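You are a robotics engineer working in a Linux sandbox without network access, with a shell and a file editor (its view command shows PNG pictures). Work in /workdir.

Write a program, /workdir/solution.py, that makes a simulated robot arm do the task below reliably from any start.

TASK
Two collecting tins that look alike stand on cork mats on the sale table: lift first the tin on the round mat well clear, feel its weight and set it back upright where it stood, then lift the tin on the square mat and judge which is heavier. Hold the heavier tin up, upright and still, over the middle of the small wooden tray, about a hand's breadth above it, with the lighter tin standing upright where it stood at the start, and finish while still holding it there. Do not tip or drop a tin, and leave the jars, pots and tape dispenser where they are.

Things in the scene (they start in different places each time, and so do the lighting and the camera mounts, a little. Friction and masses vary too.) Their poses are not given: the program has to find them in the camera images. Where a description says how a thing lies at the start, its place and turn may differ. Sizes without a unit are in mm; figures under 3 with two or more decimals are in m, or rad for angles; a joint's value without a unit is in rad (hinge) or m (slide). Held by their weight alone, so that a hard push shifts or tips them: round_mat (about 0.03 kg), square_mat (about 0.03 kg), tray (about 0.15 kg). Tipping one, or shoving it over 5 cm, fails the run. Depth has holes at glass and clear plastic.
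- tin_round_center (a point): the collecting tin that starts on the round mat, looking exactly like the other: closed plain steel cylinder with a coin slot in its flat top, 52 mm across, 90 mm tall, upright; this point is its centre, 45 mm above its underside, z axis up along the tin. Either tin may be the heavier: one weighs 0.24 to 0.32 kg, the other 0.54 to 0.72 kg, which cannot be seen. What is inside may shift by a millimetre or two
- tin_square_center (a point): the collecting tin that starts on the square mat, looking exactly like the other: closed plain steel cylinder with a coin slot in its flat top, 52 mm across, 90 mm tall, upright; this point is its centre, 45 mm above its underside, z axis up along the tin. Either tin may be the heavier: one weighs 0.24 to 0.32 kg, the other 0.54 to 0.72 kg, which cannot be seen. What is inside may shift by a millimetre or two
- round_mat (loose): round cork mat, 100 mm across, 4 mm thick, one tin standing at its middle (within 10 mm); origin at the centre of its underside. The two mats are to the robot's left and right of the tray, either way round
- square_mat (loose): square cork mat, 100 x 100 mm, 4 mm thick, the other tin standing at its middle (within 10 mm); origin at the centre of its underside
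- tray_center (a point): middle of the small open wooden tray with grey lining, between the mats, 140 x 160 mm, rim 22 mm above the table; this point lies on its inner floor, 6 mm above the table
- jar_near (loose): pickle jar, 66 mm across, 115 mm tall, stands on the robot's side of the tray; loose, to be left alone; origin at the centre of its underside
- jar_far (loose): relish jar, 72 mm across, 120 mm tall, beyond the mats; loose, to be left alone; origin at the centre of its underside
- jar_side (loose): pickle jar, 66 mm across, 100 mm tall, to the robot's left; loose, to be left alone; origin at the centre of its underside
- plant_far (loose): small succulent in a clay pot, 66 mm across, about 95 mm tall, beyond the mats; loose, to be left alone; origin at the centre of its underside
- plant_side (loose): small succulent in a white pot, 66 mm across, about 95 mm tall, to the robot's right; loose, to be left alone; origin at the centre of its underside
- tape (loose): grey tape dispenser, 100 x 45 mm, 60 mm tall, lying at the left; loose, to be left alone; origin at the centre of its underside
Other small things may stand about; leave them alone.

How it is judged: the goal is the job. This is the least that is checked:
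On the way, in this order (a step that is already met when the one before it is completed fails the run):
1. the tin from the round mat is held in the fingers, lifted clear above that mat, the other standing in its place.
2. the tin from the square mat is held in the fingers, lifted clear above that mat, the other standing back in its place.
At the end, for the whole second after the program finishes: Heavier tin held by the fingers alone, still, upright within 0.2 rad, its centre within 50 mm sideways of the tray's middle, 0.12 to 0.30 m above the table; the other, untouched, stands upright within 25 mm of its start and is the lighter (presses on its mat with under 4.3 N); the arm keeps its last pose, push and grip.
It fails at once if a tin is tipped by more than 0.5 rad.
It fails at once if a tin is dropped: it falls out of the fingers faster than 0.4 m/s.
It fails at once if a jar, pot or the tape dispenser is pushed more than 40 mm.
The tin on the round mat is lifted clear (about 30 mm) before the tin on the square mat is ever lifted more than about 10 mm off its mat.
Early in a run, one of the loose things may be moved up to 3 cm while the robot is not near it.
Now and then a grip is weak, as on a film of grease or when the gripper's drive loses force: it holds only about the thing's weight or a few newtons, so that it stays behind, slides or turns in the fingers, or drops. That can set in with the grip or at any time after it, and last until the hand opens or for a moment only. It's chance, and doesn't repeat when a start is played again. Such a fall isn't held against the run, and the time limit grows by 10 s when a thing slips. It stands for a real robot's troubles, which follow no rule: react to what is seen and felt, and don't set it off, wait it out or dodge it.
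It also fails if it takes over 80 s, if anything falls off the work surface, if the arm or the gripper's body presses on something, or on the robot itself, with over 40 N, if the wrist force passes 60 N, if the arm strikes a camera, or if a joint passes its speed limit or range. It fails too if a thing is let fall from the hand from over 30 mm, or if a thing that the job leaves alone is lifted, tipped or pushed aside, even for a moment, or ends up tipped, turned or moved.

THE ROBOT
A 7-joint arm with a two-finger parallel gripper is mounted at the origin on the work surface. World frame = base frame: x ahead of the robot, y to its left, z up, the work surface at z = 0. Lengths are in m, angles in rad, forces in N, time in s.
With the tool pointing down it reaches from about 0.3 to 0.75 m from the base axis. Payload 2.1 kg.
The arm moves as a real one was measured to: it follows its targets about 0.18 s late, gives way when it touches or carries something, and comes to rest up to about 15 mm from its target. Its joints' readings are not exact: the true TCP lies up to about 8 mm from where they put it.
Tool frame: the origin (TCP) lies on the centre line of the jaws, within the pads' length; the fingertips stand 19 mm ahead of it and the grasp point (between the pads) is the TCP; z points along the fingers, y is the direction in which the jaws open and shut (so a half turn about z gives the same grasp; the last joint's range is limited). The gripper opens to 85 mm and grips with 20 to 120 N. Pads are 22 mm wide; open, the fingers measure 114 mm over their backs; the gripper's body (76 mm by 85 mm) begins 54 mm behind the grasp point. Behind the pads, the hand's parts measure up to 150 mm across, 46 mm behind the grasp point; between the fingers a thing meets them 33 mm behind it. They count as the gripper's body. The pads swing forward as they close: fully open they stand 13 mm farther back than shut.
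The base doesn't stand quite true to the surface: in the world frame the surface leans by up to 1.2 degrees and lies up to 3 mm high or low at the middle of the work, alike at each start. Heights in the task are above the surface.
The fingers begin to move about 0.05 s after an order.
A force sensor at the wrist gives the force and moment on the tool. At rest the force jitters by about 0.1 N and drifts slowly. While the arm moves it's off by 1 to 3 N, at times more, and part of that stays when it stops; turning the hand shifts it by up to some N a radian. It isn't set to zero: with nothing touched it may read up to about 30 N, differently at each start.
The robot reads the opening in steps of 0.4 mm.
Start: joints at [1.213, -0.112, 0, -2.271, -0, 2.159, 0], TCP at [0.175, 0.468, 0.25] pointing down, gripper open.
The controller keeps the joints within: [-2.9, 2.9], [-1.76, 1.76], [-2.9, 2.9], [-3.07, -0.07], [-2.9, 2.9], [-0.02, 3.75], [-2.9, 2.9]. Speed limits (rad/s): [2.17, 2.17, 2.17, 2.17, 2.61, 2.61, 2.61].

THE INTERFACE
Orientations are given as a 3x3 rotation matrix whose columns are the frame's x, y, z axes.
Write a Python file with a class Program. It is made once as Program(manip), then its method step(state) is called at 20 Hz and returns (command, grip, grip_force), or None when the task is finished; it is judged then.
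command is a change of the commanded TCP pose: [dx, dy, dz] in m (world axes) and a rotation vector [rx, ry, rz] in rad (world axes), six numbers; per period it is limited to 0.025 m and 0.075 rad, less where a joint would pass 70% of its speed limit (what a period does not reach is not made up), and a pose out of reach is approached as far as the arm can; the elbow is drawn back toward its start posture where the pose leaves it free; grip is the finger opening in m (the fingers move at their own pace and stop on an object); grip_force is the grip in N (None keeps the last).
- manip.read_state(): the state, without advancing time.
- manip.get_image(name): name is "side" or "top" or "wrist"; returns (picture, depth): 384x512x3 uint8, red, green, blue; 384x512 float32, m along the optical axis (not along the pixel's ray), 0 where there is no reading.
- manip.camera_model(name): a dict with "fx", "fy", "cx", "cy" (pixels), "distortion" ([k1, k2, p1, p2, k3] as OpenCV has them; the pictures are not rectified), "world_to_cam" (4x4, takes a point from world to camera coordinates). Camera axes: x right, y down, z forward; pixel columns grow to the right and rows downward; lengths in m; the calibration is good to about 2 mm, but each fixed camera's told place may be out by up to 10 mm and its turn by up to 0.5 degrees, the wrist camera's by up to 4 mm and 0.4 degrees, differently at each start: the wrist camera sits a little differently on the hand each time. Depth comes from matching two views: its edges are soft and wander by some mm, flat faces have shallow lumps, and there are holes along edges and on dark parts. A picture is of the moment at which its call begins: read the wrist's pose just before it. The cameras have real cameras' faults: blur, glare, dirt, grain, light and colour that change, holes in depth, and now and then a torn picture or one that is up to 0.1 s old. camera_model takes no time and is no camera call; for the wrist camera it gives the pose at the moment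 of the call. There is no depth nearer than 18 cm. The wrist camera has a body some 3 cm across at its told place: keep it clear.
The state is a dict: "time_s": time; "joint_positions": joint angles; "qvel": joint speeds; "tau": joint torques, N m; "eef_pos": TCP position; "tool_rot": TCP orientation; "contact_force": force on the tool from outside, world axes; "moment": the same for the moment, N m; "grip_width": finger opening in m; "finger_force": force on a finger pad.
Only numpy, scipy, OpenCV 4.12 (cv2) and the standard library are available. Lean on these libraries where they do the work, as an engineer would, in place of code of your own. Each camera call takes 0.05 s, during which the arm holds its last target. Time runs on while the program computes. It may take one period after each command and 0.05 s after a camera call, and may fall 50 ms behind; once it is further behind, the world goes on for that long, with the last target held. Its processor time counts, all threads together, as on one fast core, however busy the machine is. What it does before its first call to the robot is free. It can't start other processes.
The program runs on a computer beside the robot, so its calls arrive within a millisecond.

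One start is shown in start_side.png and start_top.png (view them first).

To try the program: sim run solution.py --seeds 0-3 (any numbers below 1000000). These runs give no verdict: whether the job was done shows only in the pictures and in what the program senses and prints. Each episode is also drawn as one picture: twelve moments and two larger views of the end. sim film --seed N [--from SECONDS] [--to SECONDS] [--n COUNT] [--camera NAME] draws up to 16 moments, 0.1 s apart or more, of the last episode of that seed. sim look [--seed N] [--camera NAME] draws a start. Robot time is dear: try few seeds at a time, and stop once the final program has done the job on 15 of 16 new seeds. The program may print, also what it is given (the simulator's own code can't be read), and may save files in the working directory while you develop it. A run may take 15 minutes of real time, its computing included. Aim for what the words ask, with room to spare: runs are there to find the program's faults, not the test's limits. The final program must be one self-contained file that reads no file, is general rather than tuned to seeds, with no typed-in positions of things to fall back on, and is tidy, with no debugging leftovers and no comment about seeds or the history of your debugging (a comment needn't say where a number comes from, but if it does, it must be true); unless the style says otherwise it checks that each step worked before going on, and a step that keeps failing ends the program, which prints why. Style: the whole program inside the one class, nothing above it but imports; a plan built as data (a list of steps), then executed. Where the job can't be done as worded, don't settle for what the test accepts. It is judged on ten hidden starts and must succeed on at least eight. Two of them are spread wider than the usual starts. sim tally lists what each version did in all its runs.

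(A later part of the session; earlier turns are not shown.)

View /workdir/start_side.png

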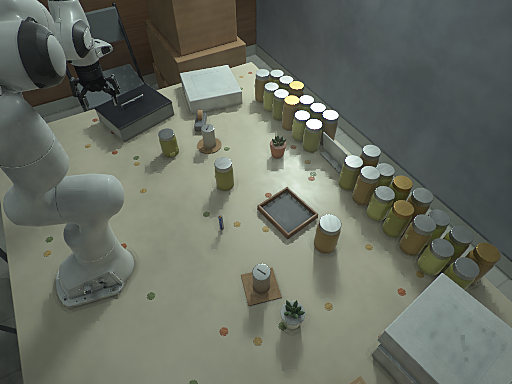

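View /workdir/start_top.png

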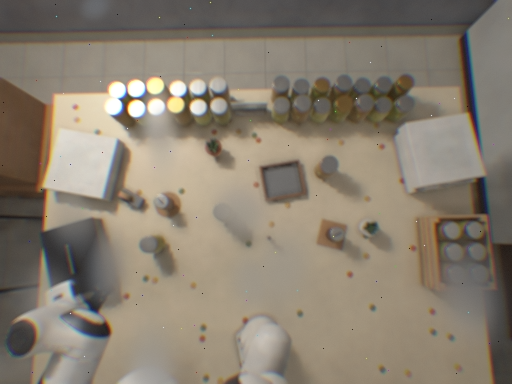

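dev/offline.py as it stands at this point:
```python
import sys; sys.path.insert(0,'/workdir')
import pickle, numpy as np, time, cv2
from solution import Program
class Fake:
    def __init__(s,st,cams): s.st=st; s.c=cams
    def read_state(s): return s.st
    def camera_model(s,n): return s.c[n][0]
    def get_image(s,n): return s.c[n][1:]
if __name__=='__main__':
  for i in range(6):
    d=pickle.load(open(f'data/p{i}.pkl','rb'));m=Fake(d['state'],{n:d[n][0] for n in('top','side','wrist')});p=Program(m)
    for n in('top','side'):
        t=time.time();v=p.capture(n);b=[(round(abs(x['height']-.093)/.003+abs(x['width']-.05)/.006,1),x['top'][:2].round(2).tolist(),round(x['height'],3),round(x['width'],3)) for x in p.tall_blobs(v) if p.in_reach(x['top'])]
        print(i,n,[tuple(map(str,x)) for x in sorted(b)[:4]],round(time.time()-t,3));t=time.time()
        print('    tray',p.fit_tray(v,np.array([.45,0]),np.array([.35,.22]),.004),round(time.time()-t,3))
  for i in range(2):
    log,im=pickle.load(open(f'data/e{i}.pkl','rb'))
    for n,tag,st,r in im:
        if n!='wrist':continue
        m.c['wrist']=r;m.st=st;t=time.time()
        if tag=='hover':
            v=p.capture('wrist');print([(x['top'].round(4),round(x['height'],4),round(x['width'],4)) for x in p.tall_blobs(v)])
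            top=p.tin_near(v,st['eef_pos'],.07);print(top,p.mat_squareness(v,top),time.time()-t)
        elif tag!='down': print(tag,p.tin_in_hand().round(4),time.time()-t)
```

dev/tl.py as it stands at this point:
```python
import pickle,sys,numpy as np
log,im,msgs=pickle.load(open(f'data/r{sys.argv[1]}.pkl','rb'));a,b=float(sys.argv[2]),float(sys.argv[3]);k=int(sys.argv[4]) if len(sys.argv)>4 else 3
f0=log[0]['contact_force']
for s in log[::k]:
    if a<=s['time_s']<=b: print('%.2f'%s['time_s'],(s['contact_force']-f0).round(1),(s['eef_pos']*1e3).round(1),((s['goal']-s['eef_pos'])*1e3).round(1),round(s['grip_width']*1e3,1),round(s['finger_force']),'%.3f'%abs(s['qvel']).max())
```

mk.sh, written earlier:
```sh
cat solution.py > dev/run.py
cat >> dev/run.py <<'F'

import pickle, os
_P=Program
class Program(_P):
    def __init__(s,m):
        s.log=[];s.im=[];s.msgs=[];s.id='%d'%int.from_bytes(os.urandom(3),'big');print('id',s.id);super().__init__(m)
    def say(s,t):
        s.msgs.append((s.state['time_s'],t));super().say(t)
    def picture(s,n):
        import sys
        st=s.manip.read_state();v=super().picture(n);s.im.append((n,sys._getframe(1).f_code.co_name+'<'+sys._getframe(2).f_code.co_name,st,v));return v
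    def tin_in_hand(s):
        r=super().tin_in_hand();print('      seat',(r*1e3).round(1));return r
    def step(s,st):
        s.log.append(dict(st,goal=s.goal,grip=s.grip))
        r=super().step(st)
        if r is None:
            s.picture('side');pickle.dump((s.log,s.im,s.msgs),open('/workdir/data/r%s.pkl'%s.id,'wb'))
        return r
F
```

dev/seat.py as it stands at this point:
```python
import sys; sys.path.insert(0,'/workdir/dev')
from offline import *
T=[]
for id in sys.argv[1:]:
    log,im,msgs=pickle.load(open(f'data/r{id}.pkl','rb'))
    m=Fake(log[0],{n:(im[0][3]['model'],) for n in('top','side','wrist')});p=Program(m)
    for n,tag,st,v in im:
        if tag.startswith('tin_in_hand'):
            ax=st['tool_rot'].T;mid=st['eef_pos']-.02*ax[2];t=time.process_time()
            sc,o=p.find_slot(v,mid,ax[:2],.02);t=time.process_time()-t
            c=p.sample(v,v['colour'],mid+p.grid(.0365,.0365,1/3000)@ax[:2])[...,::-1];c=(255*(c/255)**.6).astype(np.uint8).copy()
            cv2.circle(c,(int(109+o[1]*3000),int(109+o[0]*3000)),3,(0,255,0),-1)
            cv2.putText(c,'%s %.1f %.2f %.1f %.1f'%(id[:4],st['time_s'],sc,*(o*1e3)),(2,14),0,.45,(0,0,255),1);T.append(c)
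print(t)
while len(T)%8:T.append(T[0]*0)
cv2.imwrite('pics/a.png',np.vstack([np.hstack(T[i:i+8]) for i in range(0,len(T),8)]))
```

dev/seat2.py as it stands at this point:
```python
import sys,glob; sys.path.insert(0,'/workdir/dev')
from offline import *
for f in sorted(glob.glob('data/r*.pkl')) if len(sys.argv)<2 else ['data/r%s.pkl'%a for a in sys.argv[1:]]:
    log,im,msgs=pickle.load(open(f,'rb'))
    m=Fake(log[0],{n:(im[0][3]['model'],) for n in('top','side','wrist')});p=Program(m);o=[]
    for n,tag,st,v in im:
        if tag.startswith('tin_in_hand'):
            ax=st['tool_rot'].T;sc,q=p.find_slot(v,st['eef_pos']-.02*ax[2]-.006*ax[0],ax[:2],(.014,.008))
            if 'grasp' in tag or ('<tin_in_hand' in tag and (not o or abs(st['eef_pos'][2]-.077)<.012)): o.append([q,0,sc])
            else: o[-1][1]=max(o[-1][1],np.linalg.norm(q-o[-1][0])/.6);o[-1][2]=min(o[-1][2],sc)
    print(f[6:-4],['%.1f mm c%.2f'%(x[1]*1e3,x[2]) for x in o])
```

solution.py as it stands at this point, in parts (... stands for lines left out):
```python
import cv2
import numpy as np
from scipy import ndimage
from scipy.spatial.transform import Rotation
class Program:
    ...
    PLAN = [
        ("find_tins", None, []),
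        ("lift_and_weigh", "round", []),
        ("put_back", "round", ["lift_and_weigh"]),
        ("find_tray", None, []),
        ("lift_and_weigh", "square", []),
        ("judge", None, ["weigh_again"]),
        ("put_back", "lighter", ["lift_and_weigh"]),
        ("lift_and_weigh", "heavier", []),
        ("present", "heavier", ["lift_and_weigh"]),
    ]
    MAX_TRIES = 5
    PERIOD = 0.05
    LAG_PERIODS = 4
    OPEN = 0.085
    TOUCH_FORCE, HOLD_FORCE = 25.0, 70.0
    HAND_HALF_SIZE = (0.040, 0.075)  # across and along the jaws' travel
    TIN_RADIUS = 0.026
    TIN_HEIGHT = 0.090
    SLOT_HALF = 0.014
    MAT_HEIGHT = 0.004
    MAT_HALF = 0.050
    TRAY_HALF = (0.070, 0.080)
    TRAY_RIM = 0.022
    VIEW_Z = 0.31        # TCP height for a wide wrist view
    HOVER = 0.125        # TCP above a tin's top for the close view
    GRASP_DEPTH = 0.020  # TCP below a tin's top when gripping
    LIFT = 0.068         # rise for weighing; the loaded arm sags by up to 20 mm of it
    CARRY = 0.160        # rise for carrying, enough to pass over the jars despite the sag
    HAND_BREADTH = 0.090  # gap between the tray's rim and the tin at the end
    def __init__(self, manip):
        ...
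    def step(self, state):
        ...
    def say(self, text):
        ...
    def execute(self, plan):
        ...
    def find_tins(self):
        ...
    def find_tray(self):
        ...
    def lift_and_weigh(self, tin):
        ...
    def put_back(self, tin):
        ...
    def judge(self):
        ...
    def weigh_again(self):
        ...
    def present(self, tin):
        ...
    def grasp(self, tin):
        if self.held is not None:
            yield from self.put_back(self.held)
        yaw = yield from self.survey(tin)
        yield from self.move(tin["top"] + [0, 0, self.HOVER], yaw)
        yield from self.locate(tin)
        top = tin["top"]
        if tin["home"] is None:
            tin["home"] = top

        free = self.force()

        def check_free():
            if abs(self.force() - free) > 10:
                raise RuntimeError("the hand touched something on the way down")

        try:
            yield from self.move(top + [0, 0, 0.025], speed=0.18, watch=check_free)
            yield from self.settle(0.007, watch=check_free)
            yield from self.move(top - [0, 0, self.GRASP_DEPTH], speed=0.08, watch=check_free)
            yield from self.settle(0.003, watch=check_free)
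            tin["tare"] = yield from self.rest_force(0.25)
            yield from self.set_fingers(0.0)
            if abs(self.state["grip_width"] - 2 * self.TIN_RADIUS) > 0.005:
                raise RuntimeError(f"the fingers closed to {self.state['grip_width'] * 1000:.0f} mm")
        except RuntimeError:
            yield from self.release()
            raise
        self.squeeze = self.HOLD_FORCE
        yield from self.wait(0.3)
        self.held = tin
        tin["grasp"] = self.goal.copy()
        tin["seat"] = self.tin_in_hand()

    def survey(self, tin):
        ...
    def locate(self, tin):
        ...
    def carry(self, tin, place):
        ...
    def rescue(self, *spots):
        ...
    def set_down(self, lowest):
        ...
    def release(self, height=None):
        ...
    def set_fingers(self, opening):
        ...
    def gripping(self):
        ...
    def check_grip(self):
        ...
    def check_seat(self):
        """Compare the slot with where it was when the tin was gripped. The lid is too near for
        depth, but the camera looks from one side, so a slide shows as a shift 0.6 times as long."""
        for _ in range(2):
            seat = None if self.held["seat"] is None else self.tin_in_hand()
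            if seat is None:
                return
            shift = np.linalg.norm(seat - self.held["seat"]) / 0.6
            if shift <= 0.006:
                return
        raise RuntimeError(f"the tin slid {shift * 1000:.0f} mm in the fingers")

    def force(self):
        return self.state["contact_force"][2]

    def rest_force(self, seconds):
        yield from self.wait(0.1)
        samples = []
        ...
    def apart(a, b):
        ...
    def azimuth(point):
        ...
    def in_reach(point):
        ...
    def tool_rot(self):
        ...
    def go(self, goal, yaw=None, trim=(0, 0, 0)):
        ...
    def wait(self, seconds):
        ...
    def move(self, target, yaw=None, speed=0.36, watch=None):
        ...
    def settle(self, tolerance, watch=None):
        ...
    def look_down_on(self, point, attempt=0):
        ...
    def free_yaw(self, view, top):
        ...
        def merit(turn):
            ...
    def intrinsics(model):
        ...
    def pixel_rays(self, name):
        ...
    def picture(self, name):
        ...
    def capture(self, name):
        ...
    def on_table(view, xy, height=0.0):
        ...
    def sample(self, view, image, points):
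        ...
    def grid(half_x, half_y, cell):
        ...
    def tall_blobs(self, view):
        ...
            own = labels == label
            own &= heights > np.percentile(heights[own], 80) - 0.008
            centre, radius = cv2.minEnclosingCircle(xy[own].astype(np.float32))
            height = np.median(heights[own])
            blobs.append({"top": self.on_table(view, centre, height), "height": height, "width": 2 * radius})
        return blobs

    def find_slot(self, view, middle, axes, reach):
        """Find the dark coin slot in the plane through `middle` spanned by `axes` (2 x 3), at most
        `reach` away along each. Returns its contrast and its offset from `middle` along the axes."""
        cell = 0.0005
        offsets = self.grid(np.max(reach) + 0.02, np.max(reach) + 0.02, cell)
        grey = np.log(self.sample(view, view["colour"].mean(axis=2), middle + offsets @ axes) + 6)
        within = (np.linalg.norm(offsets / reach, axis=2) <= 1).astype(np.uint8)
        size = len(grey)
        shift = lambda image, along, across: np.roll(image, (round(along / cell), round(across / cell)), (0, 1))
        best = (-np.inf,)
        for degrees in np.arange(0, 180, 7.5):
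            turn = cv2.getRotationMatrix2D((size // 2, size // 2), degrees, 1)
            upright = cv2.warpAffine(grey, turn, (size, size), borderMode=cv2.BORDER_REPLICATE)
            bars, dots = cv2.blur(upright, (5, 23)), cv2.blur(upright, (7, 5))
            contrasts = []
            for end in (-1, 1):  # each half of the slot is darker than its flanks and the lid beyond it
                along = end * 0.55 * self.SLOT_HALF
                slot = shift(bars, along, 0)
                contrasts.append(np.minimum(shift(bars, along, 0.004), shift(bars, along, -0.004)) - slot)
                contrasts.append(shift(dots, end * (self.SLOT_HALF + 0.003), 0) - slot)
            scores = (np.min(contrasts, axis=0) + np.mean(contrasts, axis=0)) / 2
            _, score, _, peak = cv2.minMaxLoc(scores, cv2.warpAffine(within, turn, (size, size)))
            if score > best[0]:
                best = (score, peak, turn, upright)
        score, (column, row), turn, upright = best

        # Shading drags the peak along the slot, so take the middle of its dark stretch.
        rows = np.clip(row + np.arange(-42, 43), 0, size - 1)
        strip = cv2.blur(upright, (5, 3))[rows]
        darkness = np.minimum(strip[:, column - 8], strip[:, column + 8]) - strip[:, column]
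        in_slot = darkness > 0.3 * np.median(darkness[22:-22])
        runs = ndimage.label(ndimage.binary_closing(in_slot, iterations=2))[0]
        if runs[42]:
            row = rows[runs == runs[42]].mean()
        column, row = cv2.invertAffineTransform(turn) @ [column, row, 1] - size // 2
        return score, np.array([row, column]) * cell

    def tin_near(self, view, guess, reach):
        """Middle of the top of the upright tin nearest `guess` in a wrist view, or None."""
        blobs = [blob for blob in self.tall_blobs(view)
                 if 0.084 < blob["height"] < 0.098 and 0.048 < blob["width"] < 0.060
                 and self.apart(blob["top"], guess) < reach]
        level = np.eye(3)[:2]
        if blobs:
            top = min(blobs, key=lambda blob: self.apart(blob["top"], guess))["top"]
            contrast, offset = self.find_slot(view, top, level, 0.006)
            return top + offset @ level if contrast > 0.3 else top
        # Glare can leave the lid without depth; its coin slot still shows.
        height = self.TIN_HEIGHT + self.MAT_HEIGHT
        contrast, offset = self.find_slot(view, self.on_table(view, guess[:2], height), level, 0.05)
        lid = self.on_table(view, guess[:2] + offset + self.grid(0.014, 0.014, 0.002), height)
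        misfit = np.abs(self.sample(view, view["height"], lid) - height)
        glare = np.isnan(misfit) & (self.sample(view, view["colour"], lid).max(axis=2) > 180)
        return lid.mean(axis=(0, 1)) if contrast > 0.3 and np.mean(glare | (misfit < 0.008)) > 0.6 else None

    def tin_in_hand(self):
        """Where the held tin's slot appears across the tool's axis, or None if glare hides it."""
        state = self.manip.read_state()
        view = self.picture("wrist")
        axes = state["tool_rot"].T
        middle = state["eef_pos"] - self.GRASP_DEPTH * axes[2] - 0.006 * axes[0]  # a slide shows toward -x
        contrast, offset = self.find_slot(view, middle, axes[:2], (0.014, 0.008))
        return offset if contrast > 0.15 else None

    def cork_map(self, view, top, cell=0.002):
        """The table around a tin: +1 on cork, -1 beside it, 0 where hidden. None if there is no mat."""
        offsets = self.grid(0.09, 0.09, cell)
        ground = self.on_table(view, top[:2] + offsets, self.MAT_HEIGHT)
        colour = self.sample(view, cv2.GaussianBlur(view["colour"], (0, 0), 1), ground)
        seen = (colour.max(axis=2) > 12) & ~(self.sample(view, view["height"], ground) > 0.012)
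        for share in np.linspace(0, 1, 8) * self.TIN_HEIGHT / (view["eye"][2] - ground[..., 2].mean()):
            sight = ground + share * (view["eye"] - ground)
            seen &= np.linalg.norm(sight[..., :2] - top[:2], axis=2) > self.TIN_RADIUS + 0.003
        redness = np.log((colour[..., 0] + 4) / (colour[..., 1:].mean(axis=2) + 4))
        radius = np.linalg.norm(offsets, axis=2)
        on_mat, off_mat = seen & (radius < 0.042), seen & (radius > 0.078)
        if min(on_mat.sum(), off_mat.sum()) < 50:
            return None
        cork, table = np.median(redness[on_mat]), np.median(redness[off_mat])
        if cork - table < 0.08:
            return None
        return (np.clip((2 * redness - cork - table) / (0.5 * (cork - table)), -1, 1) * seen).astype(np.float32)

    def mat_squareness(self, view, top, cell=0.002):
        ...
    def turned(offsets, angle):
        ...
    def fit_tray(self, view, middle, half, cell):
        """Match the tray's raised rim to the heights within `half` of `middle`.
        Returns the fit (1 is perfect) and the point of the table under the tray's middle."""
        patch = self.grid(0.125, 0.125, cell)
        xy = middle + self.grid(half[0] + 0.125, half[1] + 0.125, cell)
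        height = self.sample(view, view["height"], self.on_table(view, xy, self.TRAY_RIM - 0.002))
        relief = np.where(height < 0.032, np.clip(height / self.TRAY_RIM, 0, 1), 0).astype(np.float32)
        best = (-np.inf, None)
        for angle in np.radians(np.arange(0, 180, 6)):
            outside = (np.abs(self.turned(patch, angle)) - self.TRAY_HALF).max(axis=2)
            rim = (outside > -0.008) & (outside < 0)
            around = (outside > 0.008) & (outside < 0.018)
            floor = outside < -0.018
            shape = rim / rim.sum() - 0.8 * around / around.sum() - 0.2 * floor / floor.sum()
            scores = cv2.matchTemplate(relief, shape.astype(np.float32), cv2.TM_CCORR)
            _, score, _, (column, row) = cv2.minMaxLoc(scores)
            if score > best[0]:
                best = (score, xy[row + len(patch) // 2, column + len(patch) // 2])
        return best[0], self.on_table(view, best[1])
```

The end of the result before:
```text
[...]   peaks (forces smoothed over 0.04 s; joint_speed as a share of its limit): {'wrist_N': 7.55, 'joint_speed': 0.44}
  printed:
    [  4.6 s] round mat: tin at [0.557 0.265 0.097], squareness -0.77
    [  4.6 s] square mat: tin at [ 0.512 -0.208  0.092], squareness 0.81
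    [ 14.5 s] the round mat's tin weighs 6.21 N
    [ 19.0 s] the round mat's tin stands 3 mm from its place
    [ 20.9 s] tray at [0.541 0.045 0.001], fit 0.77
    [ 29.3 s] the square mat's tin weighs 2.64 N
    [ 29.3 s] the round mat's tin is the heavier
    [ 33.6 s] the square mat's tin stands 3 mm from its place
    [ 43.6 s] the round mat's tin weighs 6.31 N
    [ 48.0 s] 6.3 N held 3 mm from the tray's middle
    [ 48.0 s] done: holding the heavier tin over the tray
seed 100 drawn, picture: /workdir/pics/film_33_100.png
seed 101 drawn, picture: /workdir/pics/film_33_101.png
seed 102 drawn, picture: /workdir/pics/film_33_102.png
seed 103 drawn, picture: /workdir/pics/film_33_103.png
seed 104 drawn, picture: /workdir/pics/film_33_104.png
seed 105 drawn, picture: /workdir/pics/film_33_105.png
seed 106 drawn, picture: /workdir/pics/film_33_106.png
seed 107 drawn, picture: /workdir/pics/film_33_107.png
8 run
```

```bash
cd /workdir; sed -i 's/        r=super().step(st)/        r=super().step(st) if st["time_s"]<float(open("\/workdir\/dev\/tmax").read()) else None/' dev/mk.sh; sh dev/mk.sh; echo 32 > dev/tmax; sim run dev/run.py --seeds 103,106 | tee o.txt; echo 6 > dev/tmax; sim run dev/run.py --seeds 104; sed -i "s/mid=st\['eef_pos'\]-.02\*ax\[2\]/mid=st['eef_pos']-.02*ax[2]-.006*ax[0]/; s/ax\[:2\],.02)/ax[:2],(.014,.008))/" dev/seat.py; python3 dev/seat.py $(awk '/ id /{print $2}' o.txt)
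```

View /workdir/pics/a.png

```text
seed 103: ran (33.37 s, 0.22 s of it while the program computed)
  peaks (forces smoothed over 0.04 s; joint_speed as a share of its limit): {'wrist_N': 7.43, 'joint_speed': 0.5}
  printed:
    id 13720229
    [  5.2 s] round mat: tin at [ 0.606 -0.244  0.095], squareness -0.66
    [  5.2 s] square mat: tin at [0.484 0.123 0.096], squareness 0.89
    [ 15.5 s] the round mat's tin weighs 7.04 N
    [ 20.4 s] the round mat's tin stands 3 mm from its place
    [ 22.2 s] tray at [ 0.635 -0.034  0.004], fit 0.80
    [ 30.7 s] the square mat's tin weighs 2.95 N
    [ 30.7 s] the round mat's tin is the heavier
seed 106: ran (33.35 s, 0.1 s of it while the program computed)
  peaks (forces smoothed over 0.04 s; joint_speed as a share of its limit): {'wrist_N': 8.0, 'joint_speed': 0.34}
  printed:
    id 16327611
    [  4.5 s] round mat: tin at [ 0.557 -0.193  0.096], squareness -0.77
    [  4.5 s] square mat: tin at [0.504 0.325 0.1  ], squareness 0.82
    [ 13.4 s] the round mat's tin weighs 2.77 N
    [ 17.6 s] the round mat's tin stands 3 mm from its place
    [ 19.1 s] tray at [ 0.621 -0.033  0.006], fit 0.83
    [ 28.0 s] the square mat's tin weighs 6.57 N
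    [ 28.0 s] the square mat's tin is the heavier
    [ 28.0 s] the round mat's tin stands 3 mm from its place
seed 103 drawn, picture: /workdir/pics/film_35_103.png
seed 106 drawn, picture: /workdir/pics/film_35_106.png
2 run
seed 104: ran (7.35 s)
  peaks (forces smoothed over 0.04 s; joint_speed as a share of its limit): {'wrist_N': 2.88, 'joint_speed': 0.47}
  printed:
    id 4926846
    [  5.0 s] round mat: tin at [0.669 0.209 0.102], squareness -0.76
    [  5.0 s] square mat: tin at [ 0.563 -0.283  0.096], squareness 0.22
seed 104 drawn, picture: /workdir/pics/film_36_104.png
1 run
0.028951876999999904
```

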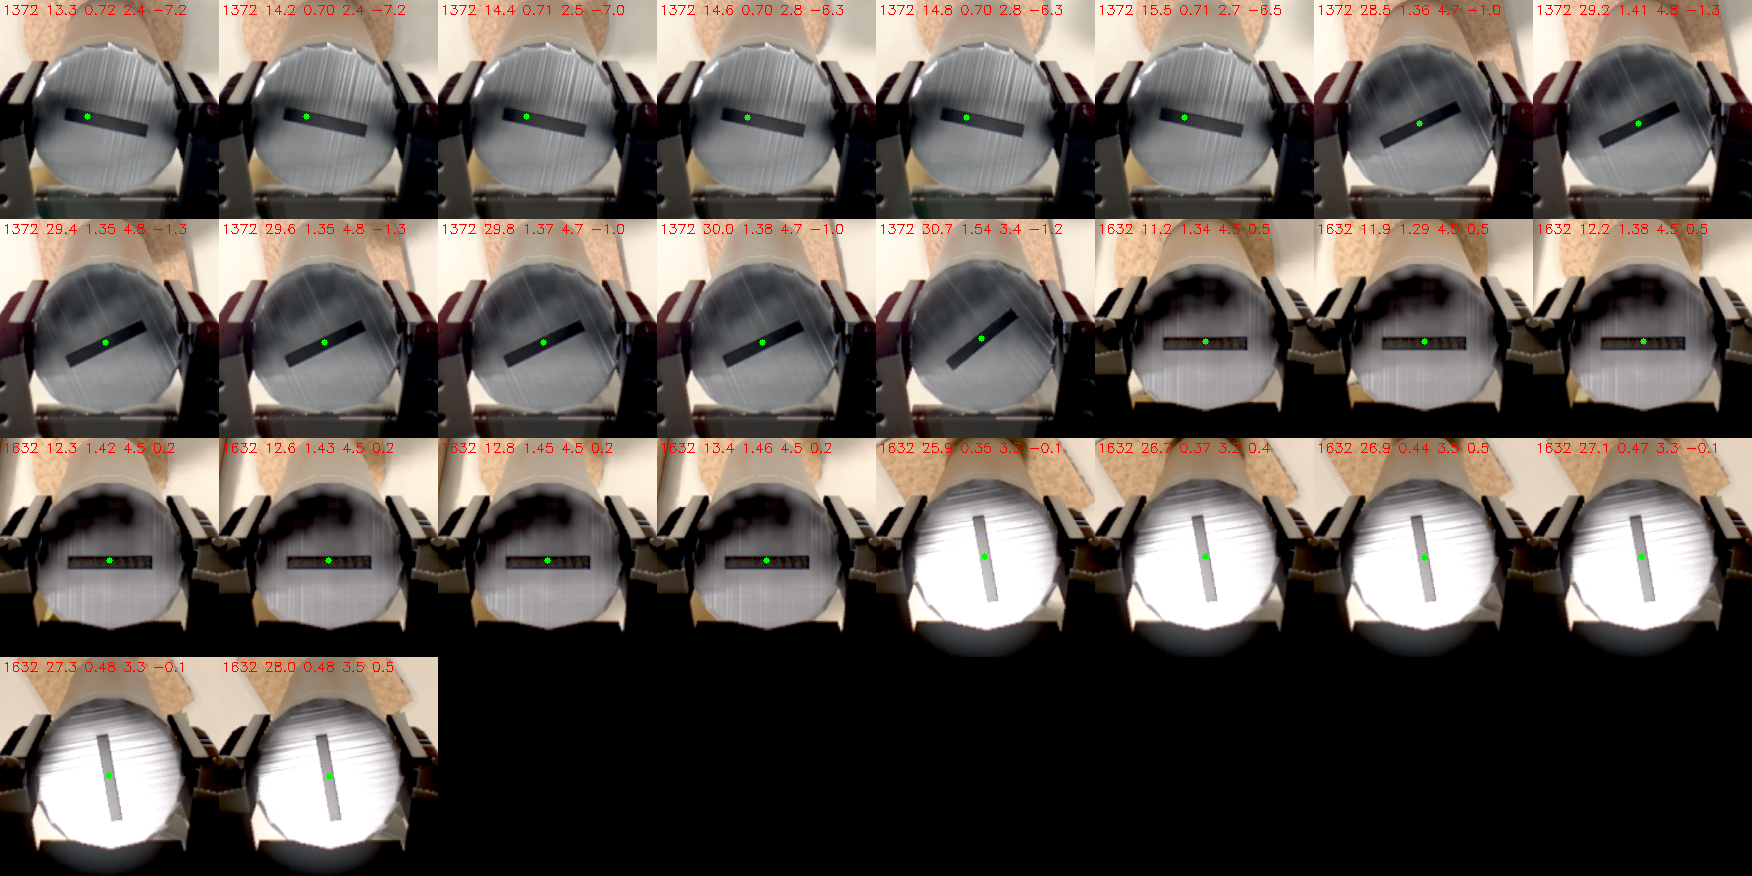

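```bash
cd /workdir; python3 - <<'E'
s=open('solution.py').read()
def between(a,b,new):
    global s
    i=s.index(a);j=s.index(b,i);s=s[:i]+new+s[j:]
def rep(a,b):
    global s
    assert a in s,a
    s=s.replace(a,b)
between('    def tin_in_hand','    def cork_map','''    def lid_in_hand(self, slides, half):
        """Edge pictures of the held tin's lid, seen square on, one for each supposed slide."""
        state = self.manip.read_state()
        view = self.picture("wrist")
        axes = state["tool_rot"].T
        grey = np.log(view["colour"].mean(axis=2, dtype=np.float32) + 12)
        plane = state["eef_pos"] + self.grid(half, half, 0.0005) @ axes[:2]
        lids = [self.sample(view, grey, plane + (slide - self.GRASP_DEPTH) * axes[2]) for slide in slides]
        return [cv2.GaussianBlur(lid, (0, 0), 1.5) - cv2.GaussianBlur(lid, (0, 0), 3.5) for lid in lids]

    def slide_in_hand(self, gripped_lid):
        """How far the tin has slid since `gripped_lid` was taken; zero unless the picture is clear on it."""
        slides = np.arange(0, 0.028, 0.003)
        fits = np.array([cv2.matchTemplate(lid, gripped_lid, cv2.TM_CCOEFF_NORMED).max()
                         for lid in self.lid_in_hand(slides, 0.0176)])
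        return slides[fits.argmax()] if fits.max() > max(0.5, fits[:2].max() + 0.1) else 0.0

''')
between('''        """Compare the slot with''','''    def force(''','''        """A slide shows in the wrist picture before the tin is lost; a second picture must confirm it."""
        if self.slide_in_hand(self.held["lid"]):
            slide = self.slide_in_hand(self.held["lid"])
            if slide:
                raise RuntimeError(f"the tin slid {slide * 1000:.0f} mm in the fingers")

''')
rep('tin["seat"] = self.tin_in_hand()','tin["lid"] = self.lid_in_hand([0.0], 0.0161)[0]')
# slot finder is only used from above now
rep('''spanned by `axes` (2 x 3), at most
        `reach` away along each. Returns its contrast and its offset from `middle` along the axes."""''','XX')
rep('''        """Find the dark coin slot in the plane through `middle` XX''','''        """Find the dark coin slot level with `middle` and within `reach` of it.
        Returns its contrast and the point at its middle."""''')
rep('def find_slot(self, view, middle, axes, reach)','def find_slot(self, view, middle, reach)')
rep('self.grid(np.max(reach) + 0.02, np.max(reach) + 0.02, cell)','self.grid(reach + 0.02, reach + 0.02, cell)')
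rep('middle + offsets @ axes) + 6)','middle + offsets @ np.eye(2, 3)) + 6)')
rep('np.linalg.norm(offsets / reach, axis=2) <= 1','np.linalg.norm(offsets, axis=2) <= reach')
rep('cv2.warpAffine(within, turn, (size, size))','within')
between('''                best = (score, peak, turn''','''    def tin_near''','''                column, row = cv2.invertAffineTransform(turn) @ [*peak, 1] - size // 2
                best = (score, middle + np.array([row, column, 0]) * cell)
        return best

''')
rep('''        best = (-np.inf,)
''','''        best = (-np.inf, None)
''')
between('''        level = np.eye(3)[:2]''','''        misfit = np.abs(self.sample''','''        if blobs:
            return min(blobs, key=lambda blob: self.apart(blob["top"], guess))["top"]
        # Glare can leave the lid without depth; its coin slot still shows.
        height = self.TIN_HEIGHT + self.MAT_HEIGHT
        contrast, top = self.find_slot(view, self.on_table(view, guess[:2], height), 0.05)
        lid = self.on_table(view, top[:2] + self.grid(0.014, 0.014, 0.002), height)
''')
rep('return lid.mean(axis=(0, 1)) if contrast','return top if contrast')
open('solution.py','w').write(s)
E
cat > dev/seat2.py <<'E'
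import sys,glob; sys.path.insert(0,'/workdir/dev')
from offline import *
sl=np.arange(0,.028,.003)
for f in sorted(glob.glob('data/r*.pkl')) if len(sys.argv)<2 else ['data/r%s.pkl'%a for a in sys.argv[1:]]:
    log,im,msgs=pickle.load(open(f,'rb'))
    m=Fake(log[0],{n:(im[0][3]['model'],) for n in('top','side','wrist')});p=Program(m);o=[]
    for n,tag,st,v in im:
        if '_in_hand' in tag:
            m.st=st;m.c['wrist']=(v['model'],v['colour'],v['depth'])
            if 'grasp' in tag or ('<tin_in_hand' in tag and (not o or abs(st['eef_pos'][2]-.077)<.012)): o.append([p.lid_in_hand([0.],.0161)[0],1,-1]);z0=st['eef_pos'][2]
            else:
                F=np.array([cv2.matchTemplate(l,o[-1][0],cv2.TM_CCOEFF_NORMED).max() for l in p.lid_in_hand(sl,.0176)])
                o[-1][1]=min(o[-1][1],F[:2].max());o[-1][2]=max(o[-1][2],F[2:].max()-F[:2].max())
                if len(sys.argv)>1: print('rise %.1f'%((st['eef_pos'][2]-z0)*1e3),F.round(2),p.slide_in_hand(o[-1][0]))
    print(f[6:-4],['fit0 %.2f adv %.2f'%(x[1],x[2]) for x in o])
E
python3 dev/seat2.py; python3 dev/tl.py 13720229 5 13.5 4
cat > dev/sq.py <<'E'
import sys,glob; sys.path.insert(0,'/workdir/dev')
from offline import *
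T=[]
for a in sys.argv[1:]:
    log,im,msgs=pickle.load(open(f'data/r{a}.pkl','rb'))
    m=Fake(log[0],{n:(next(x for x in im if x[0]==n)[3]['model'],) for n in('top','side','wrist')});p=Program(m)
    for n,tag,st,v in [x for x in im if x[0]=='wrist'][:2]:
        m.c['wrist']=(v['model'],v['colour'],v['depth']);V=p.capture('wrist');t=p.tin_near(V,st['eef_pos'],.08)
        c=cv2.resize(((p.cork_map(V,t)+1)*127).astype(np.uint8),(384,384));print(a,p.mat_squareness(V,t))
        T.append(np.hstack([v['colour'][...,::-1],np.dstack([c]*3)]))
cv2.imwrite('pics/a.png',np.vstack([np.hstack(T[i:i+2]) for i in range(0,len(T),2)]))
E
python3 dev/sq.py 4926846 14290348 2141645
```

View /workdir/pics/a.png

```text
10984481 ['fit0 0.98 adv -0.26', 'fit0 0.93 adv -0.13']
11541337 ['fit0 0.98 adv -0.47', 'fit0 0.98 adv -0.16', 'fit0 0.93 adv -0.43']
12300348 ['fit0 1.00 adv -1.00', 'fit0 0.97 adv -0.18', 'fit0 1.00 adv -1.00', 'fit0 0.95 adv -0.34']
13247048 ['fit0 0.98 adv -0.16', 'fit0 1.00 adv -1.00', 'fit0 0.92 adv -0.17']
13720229 ['fit0 0.98 adv -0.81', 'fit0 0.33 adv -0.03']
14242614 ['fit0 0.97 adv -0.15', 'fit0 0.98 adv -0.39', 'fit0 0.93 adv -0.13']
14290348 ['fit0 0.97 adv -0.20', 'fit0 0.89 adv -0.18']
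14878504 ['fit0 1.00 adv -1.00', 'fit0 0.99 adv -0.41', 'fit0 0.98 adv -0.16', 'fit0 0.92 adv -0.38']
15317536 ['fit0 0.98 adv -0.89', 'fit0 0.99 adv -0.33', 'fit0 0.93 adv -0.82']
15377245 ['fit0 0.99 adv -0.14', 'fit0 0.96 adv -0.19', 'fit0 0.94 adv -0.10']
16327611 ['fit0 0.97 adv -0.87', 'fit0 0.95 adv -0.17']
1776452 ['fit0 0.97 adv -0.21', 'fit0 0.89 adv -0.81']
2141645 ['fit0 0.98 adv -0.12', 'fit0 0.94 adv -0.31']
4926846 []
5234297 ['fit0 1.00 adv -1.00', 'fit0 0.98 adv -0.17', 'fit0 1.00 adv -1.00', 'fit0 0.97 adv -0.84']
5718483 ['fit0 0.89 adv -0.25', 'fit0 0.79 adv 0.01', 'fit0 0.93 adv -0.14']
5794501 ['fit0 1.00 adv -1.00', 'fit0 0.97 adv -0.19', 'fit0 0.90 adv -0.79']
6010451 ['fit0 0.97 adv -0.12', 'fit0 1.00 adv -1.00', 'fit0 0.99 adv -0.19', 'fit0 0.91 adv -0.11']
9355612 ['fit0 0.99 adv -0.40', 'fit0 0.55 adv -0.24', 'fit0 0.89 adv -0.39', 'fit0 0.96 adv -0.43']
9946646 ['fit0 0.98 adv -0.61', 'fit0 0.98 adv -0.55', 'fit0 0.91 adv -0.54']
5.01 [-2.   0.7  0.2] [512.2 149.4 311.1] [-10.3   3.7  -1.1] 84.9 0 0.184
5.21 [-0.8 -1.3 -0. ] [506.1 160.7 310.7] [-4.2 -7.6 -0.7] 84.9 0 0.021
5.53 [-1.2 -0.5 -0.2] [506.7 158.  310.1] [  0.3 -20.6  -0.1] 84.9 0 0.038
5.73 [-1.6  2.   0. ] [513.4 136.  310.3] [ 13.2 -59.5  -0.3] 84.9 0 0.248
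5.93 [-1.3  0.3  0.3] [528.2  70.7 310.6] [ 20.4 -62.4  -0.6] 84.9 0 0.358
6.13 [-1.9 -1.3  0.2] [543.2  -1.6 311. ] [ 27.4 -58.1  -1. ] 84.9 0 0.346
6.33 [-1.8 -1.6 -0.7] [563.7 -69.5 311.4] [ 28.9 -58.3  -1.4] 84.9 0 0.484
6.53 [-1.1 -1.1  0.4] [ 584.5 -138.3  310.8] [ 30.  -57.6  -0.8] 84.9 0 0.697
6.73 [-1.5 -2.6  0.8] [ 603.9 -204.4  311. ] [ 27.5 -43.9  -1. ] 84.9 0 0.873
6.93 [-1.4 -3.2 -0.6] [ 618.7 -251.   308.6] [15.1 -4.6  1.4] 84.9 0 0.507
7.13 [-2.2 -1.8  0.1] [ 626.4 -259.   306.2] [7.4 3.4 3.8] 84.9 0 0.129
7.33 [-1.9 -1.4 -0. ] [ 630.1 -254.3  308.4] [ 3.6 -1.3  1.6] 84.9 0 0.077
7.58 [-2.3 -1.7  0. ] [ 630.8 -253.9  309.3] [ 2.3 -1.4 -1.4] 84.9 0 0.056
7.78 [-1.6 -2.   2. ] [ 630.9 -252.5  306.2] [ -9.    1.6 -34.3] 84.9 0 0.320
7.98 [-0.9 -1.5  1.3] [ 627.1 -249.3  271.4] [-19.5   4.1 -45.3] 84.9 0 0.824
8.18 [-2.5 -2.1 -1.6] [ 615.6 -245.8  224.6] [-9.9  1.4 -5.1] 84.9 0 0.358
8.38 [-1.6 -1.8 -0.4] [ 612.7 -244.1  214.3] [-7.  -0.3  5.3] 84.9 0 0.074
8.58 [-1.5 -1.5  0.1] [ 611.8 -244.1  219. ] [-6.2 -0.4  0.6] 84.9 0 0.078
8.78 [-1.6 -1.4  0. ] [ 608.9 -244.5  222.5] [-3.2  0.1 -2.9] 84.9 0 0.040
8.98 [-1.6 -1.5  0.1] [ 607.7 -244.1  222.5] [-2.  -0.3 -2.9] 84.9 0 0.032
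9.28 [-1.3 -1.5 -0. ] [ 607.4 -243.8  221.9] [-1.7 -0.7 -3.5] 84.9 0 0.016
9.48 [-1.3 -1.6  0.5] [ 606.7 -243.8  219.5] [ -1.1  -0.1 -20.9] 84.9 0 0.115
9.68 [-1.7 -1.3  1. ] [ 603.4 -242.7  202.7] [  2.1  -0.3 -37.2] 84.9 0 0.321
9.88 [-1.5 -1.3  0.4] [ 601.5 -241.5  169.7] [  3.8  -0.7 -36.2] 84.9 0 0.365
10.08 [-1.3 -1.3 -0.6] [ 602.1 -241.1  136.3] [  3.2  -0.7 -16.3] 84.9 0 0.228
10.28 [-1.5 -1.6 -0.7] [ 603.1 -241.2  122.1] [ 2.1 -0.7 -2.3] 84.9 0 0.031
10.48 [-1.7 -1.5 -0. ] [ 603.6 -241.3  122. ] [ 1.7 -0.5 -3.9] 84.9 0 0.015
10.68 [-1.8 -1.4  0.4] [ 604.  -241.4  121.8] [  1.3  -0.4 -15.2] 84.9 0 0.029
10.88 [-1.5 -1.2  0.6] [ 604.9 -241.8  114.2] [  0.3  -0.1 -22.5] 84.9 0 0.123
11.08 [-1.6 -1.6  0. ] [ 605.5 -242.2   97.6] [ -0.2   0.3 -19.3] 84.9 0 0.153
11.28 [-1.6 -1.7 -0.3] [ 605.6 -242.3   83.3] [-0.3  0.5 -8.5] 84.9 0 0.083
11.48 [-1.5 -1.3  0.3] [ 605.7 -242.2   79.6] [-0.4  0.4 -4.8] 84.9 0 0.008
11.68 [-1.6 -1.4  0. ] [ 606.  -242.3   79.6] [-0.7  0.4 -4.8] 84.9 0 0.008
11.88 [-1.7 -1.5  0.1] [ 606.1 -242.3   79. ] [-0.8  0.4 -4.2] 84.9 0 0.017
12.08 [-1.5 -1.6 -0.1] [ 606.1 -242.3   76.6] [-0.8  0.4 -1.8] 84.9 0 0.023
12.28 [-1.6 -1.5 -0.2] [ 605.9 -242.2   74.6] [-0.6  0.3  0.2] 84.9 0 0.007
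12.48 [-1.6 -1.4  0.1] [ 605.9 -242.2   74.4] [-0.7  0.4  0.4] 84.9 0 0.006
12.68 [-1.7 -1.4  0.1] [ 605.9 -242.2   74.4] [-0.7  0.4  0.3] 84.9 0 0.005
12.88 [-1.7 -1.5  0. ] [ 606.  -242.3   74.4] [-0.7  0.4  0.3] 58.6 0 0.004
13.08 [-1.3  0.1  4.9] [ 607.  -241.    75.3] [-1.8 -0.8 -0.5] 50.9 75 0.016
13.28 [-1.7 -0.5  1.6] [ 607.1 -241.    75.3] [-1.8 -0.8 -0.6] 50.9 74 0.001
4926846 -0.76219094
4926846 0.21401376
14290348 -0.7586499
14290348 0.47108155
2141645 -0.8450752
2141645 0.57098234
```

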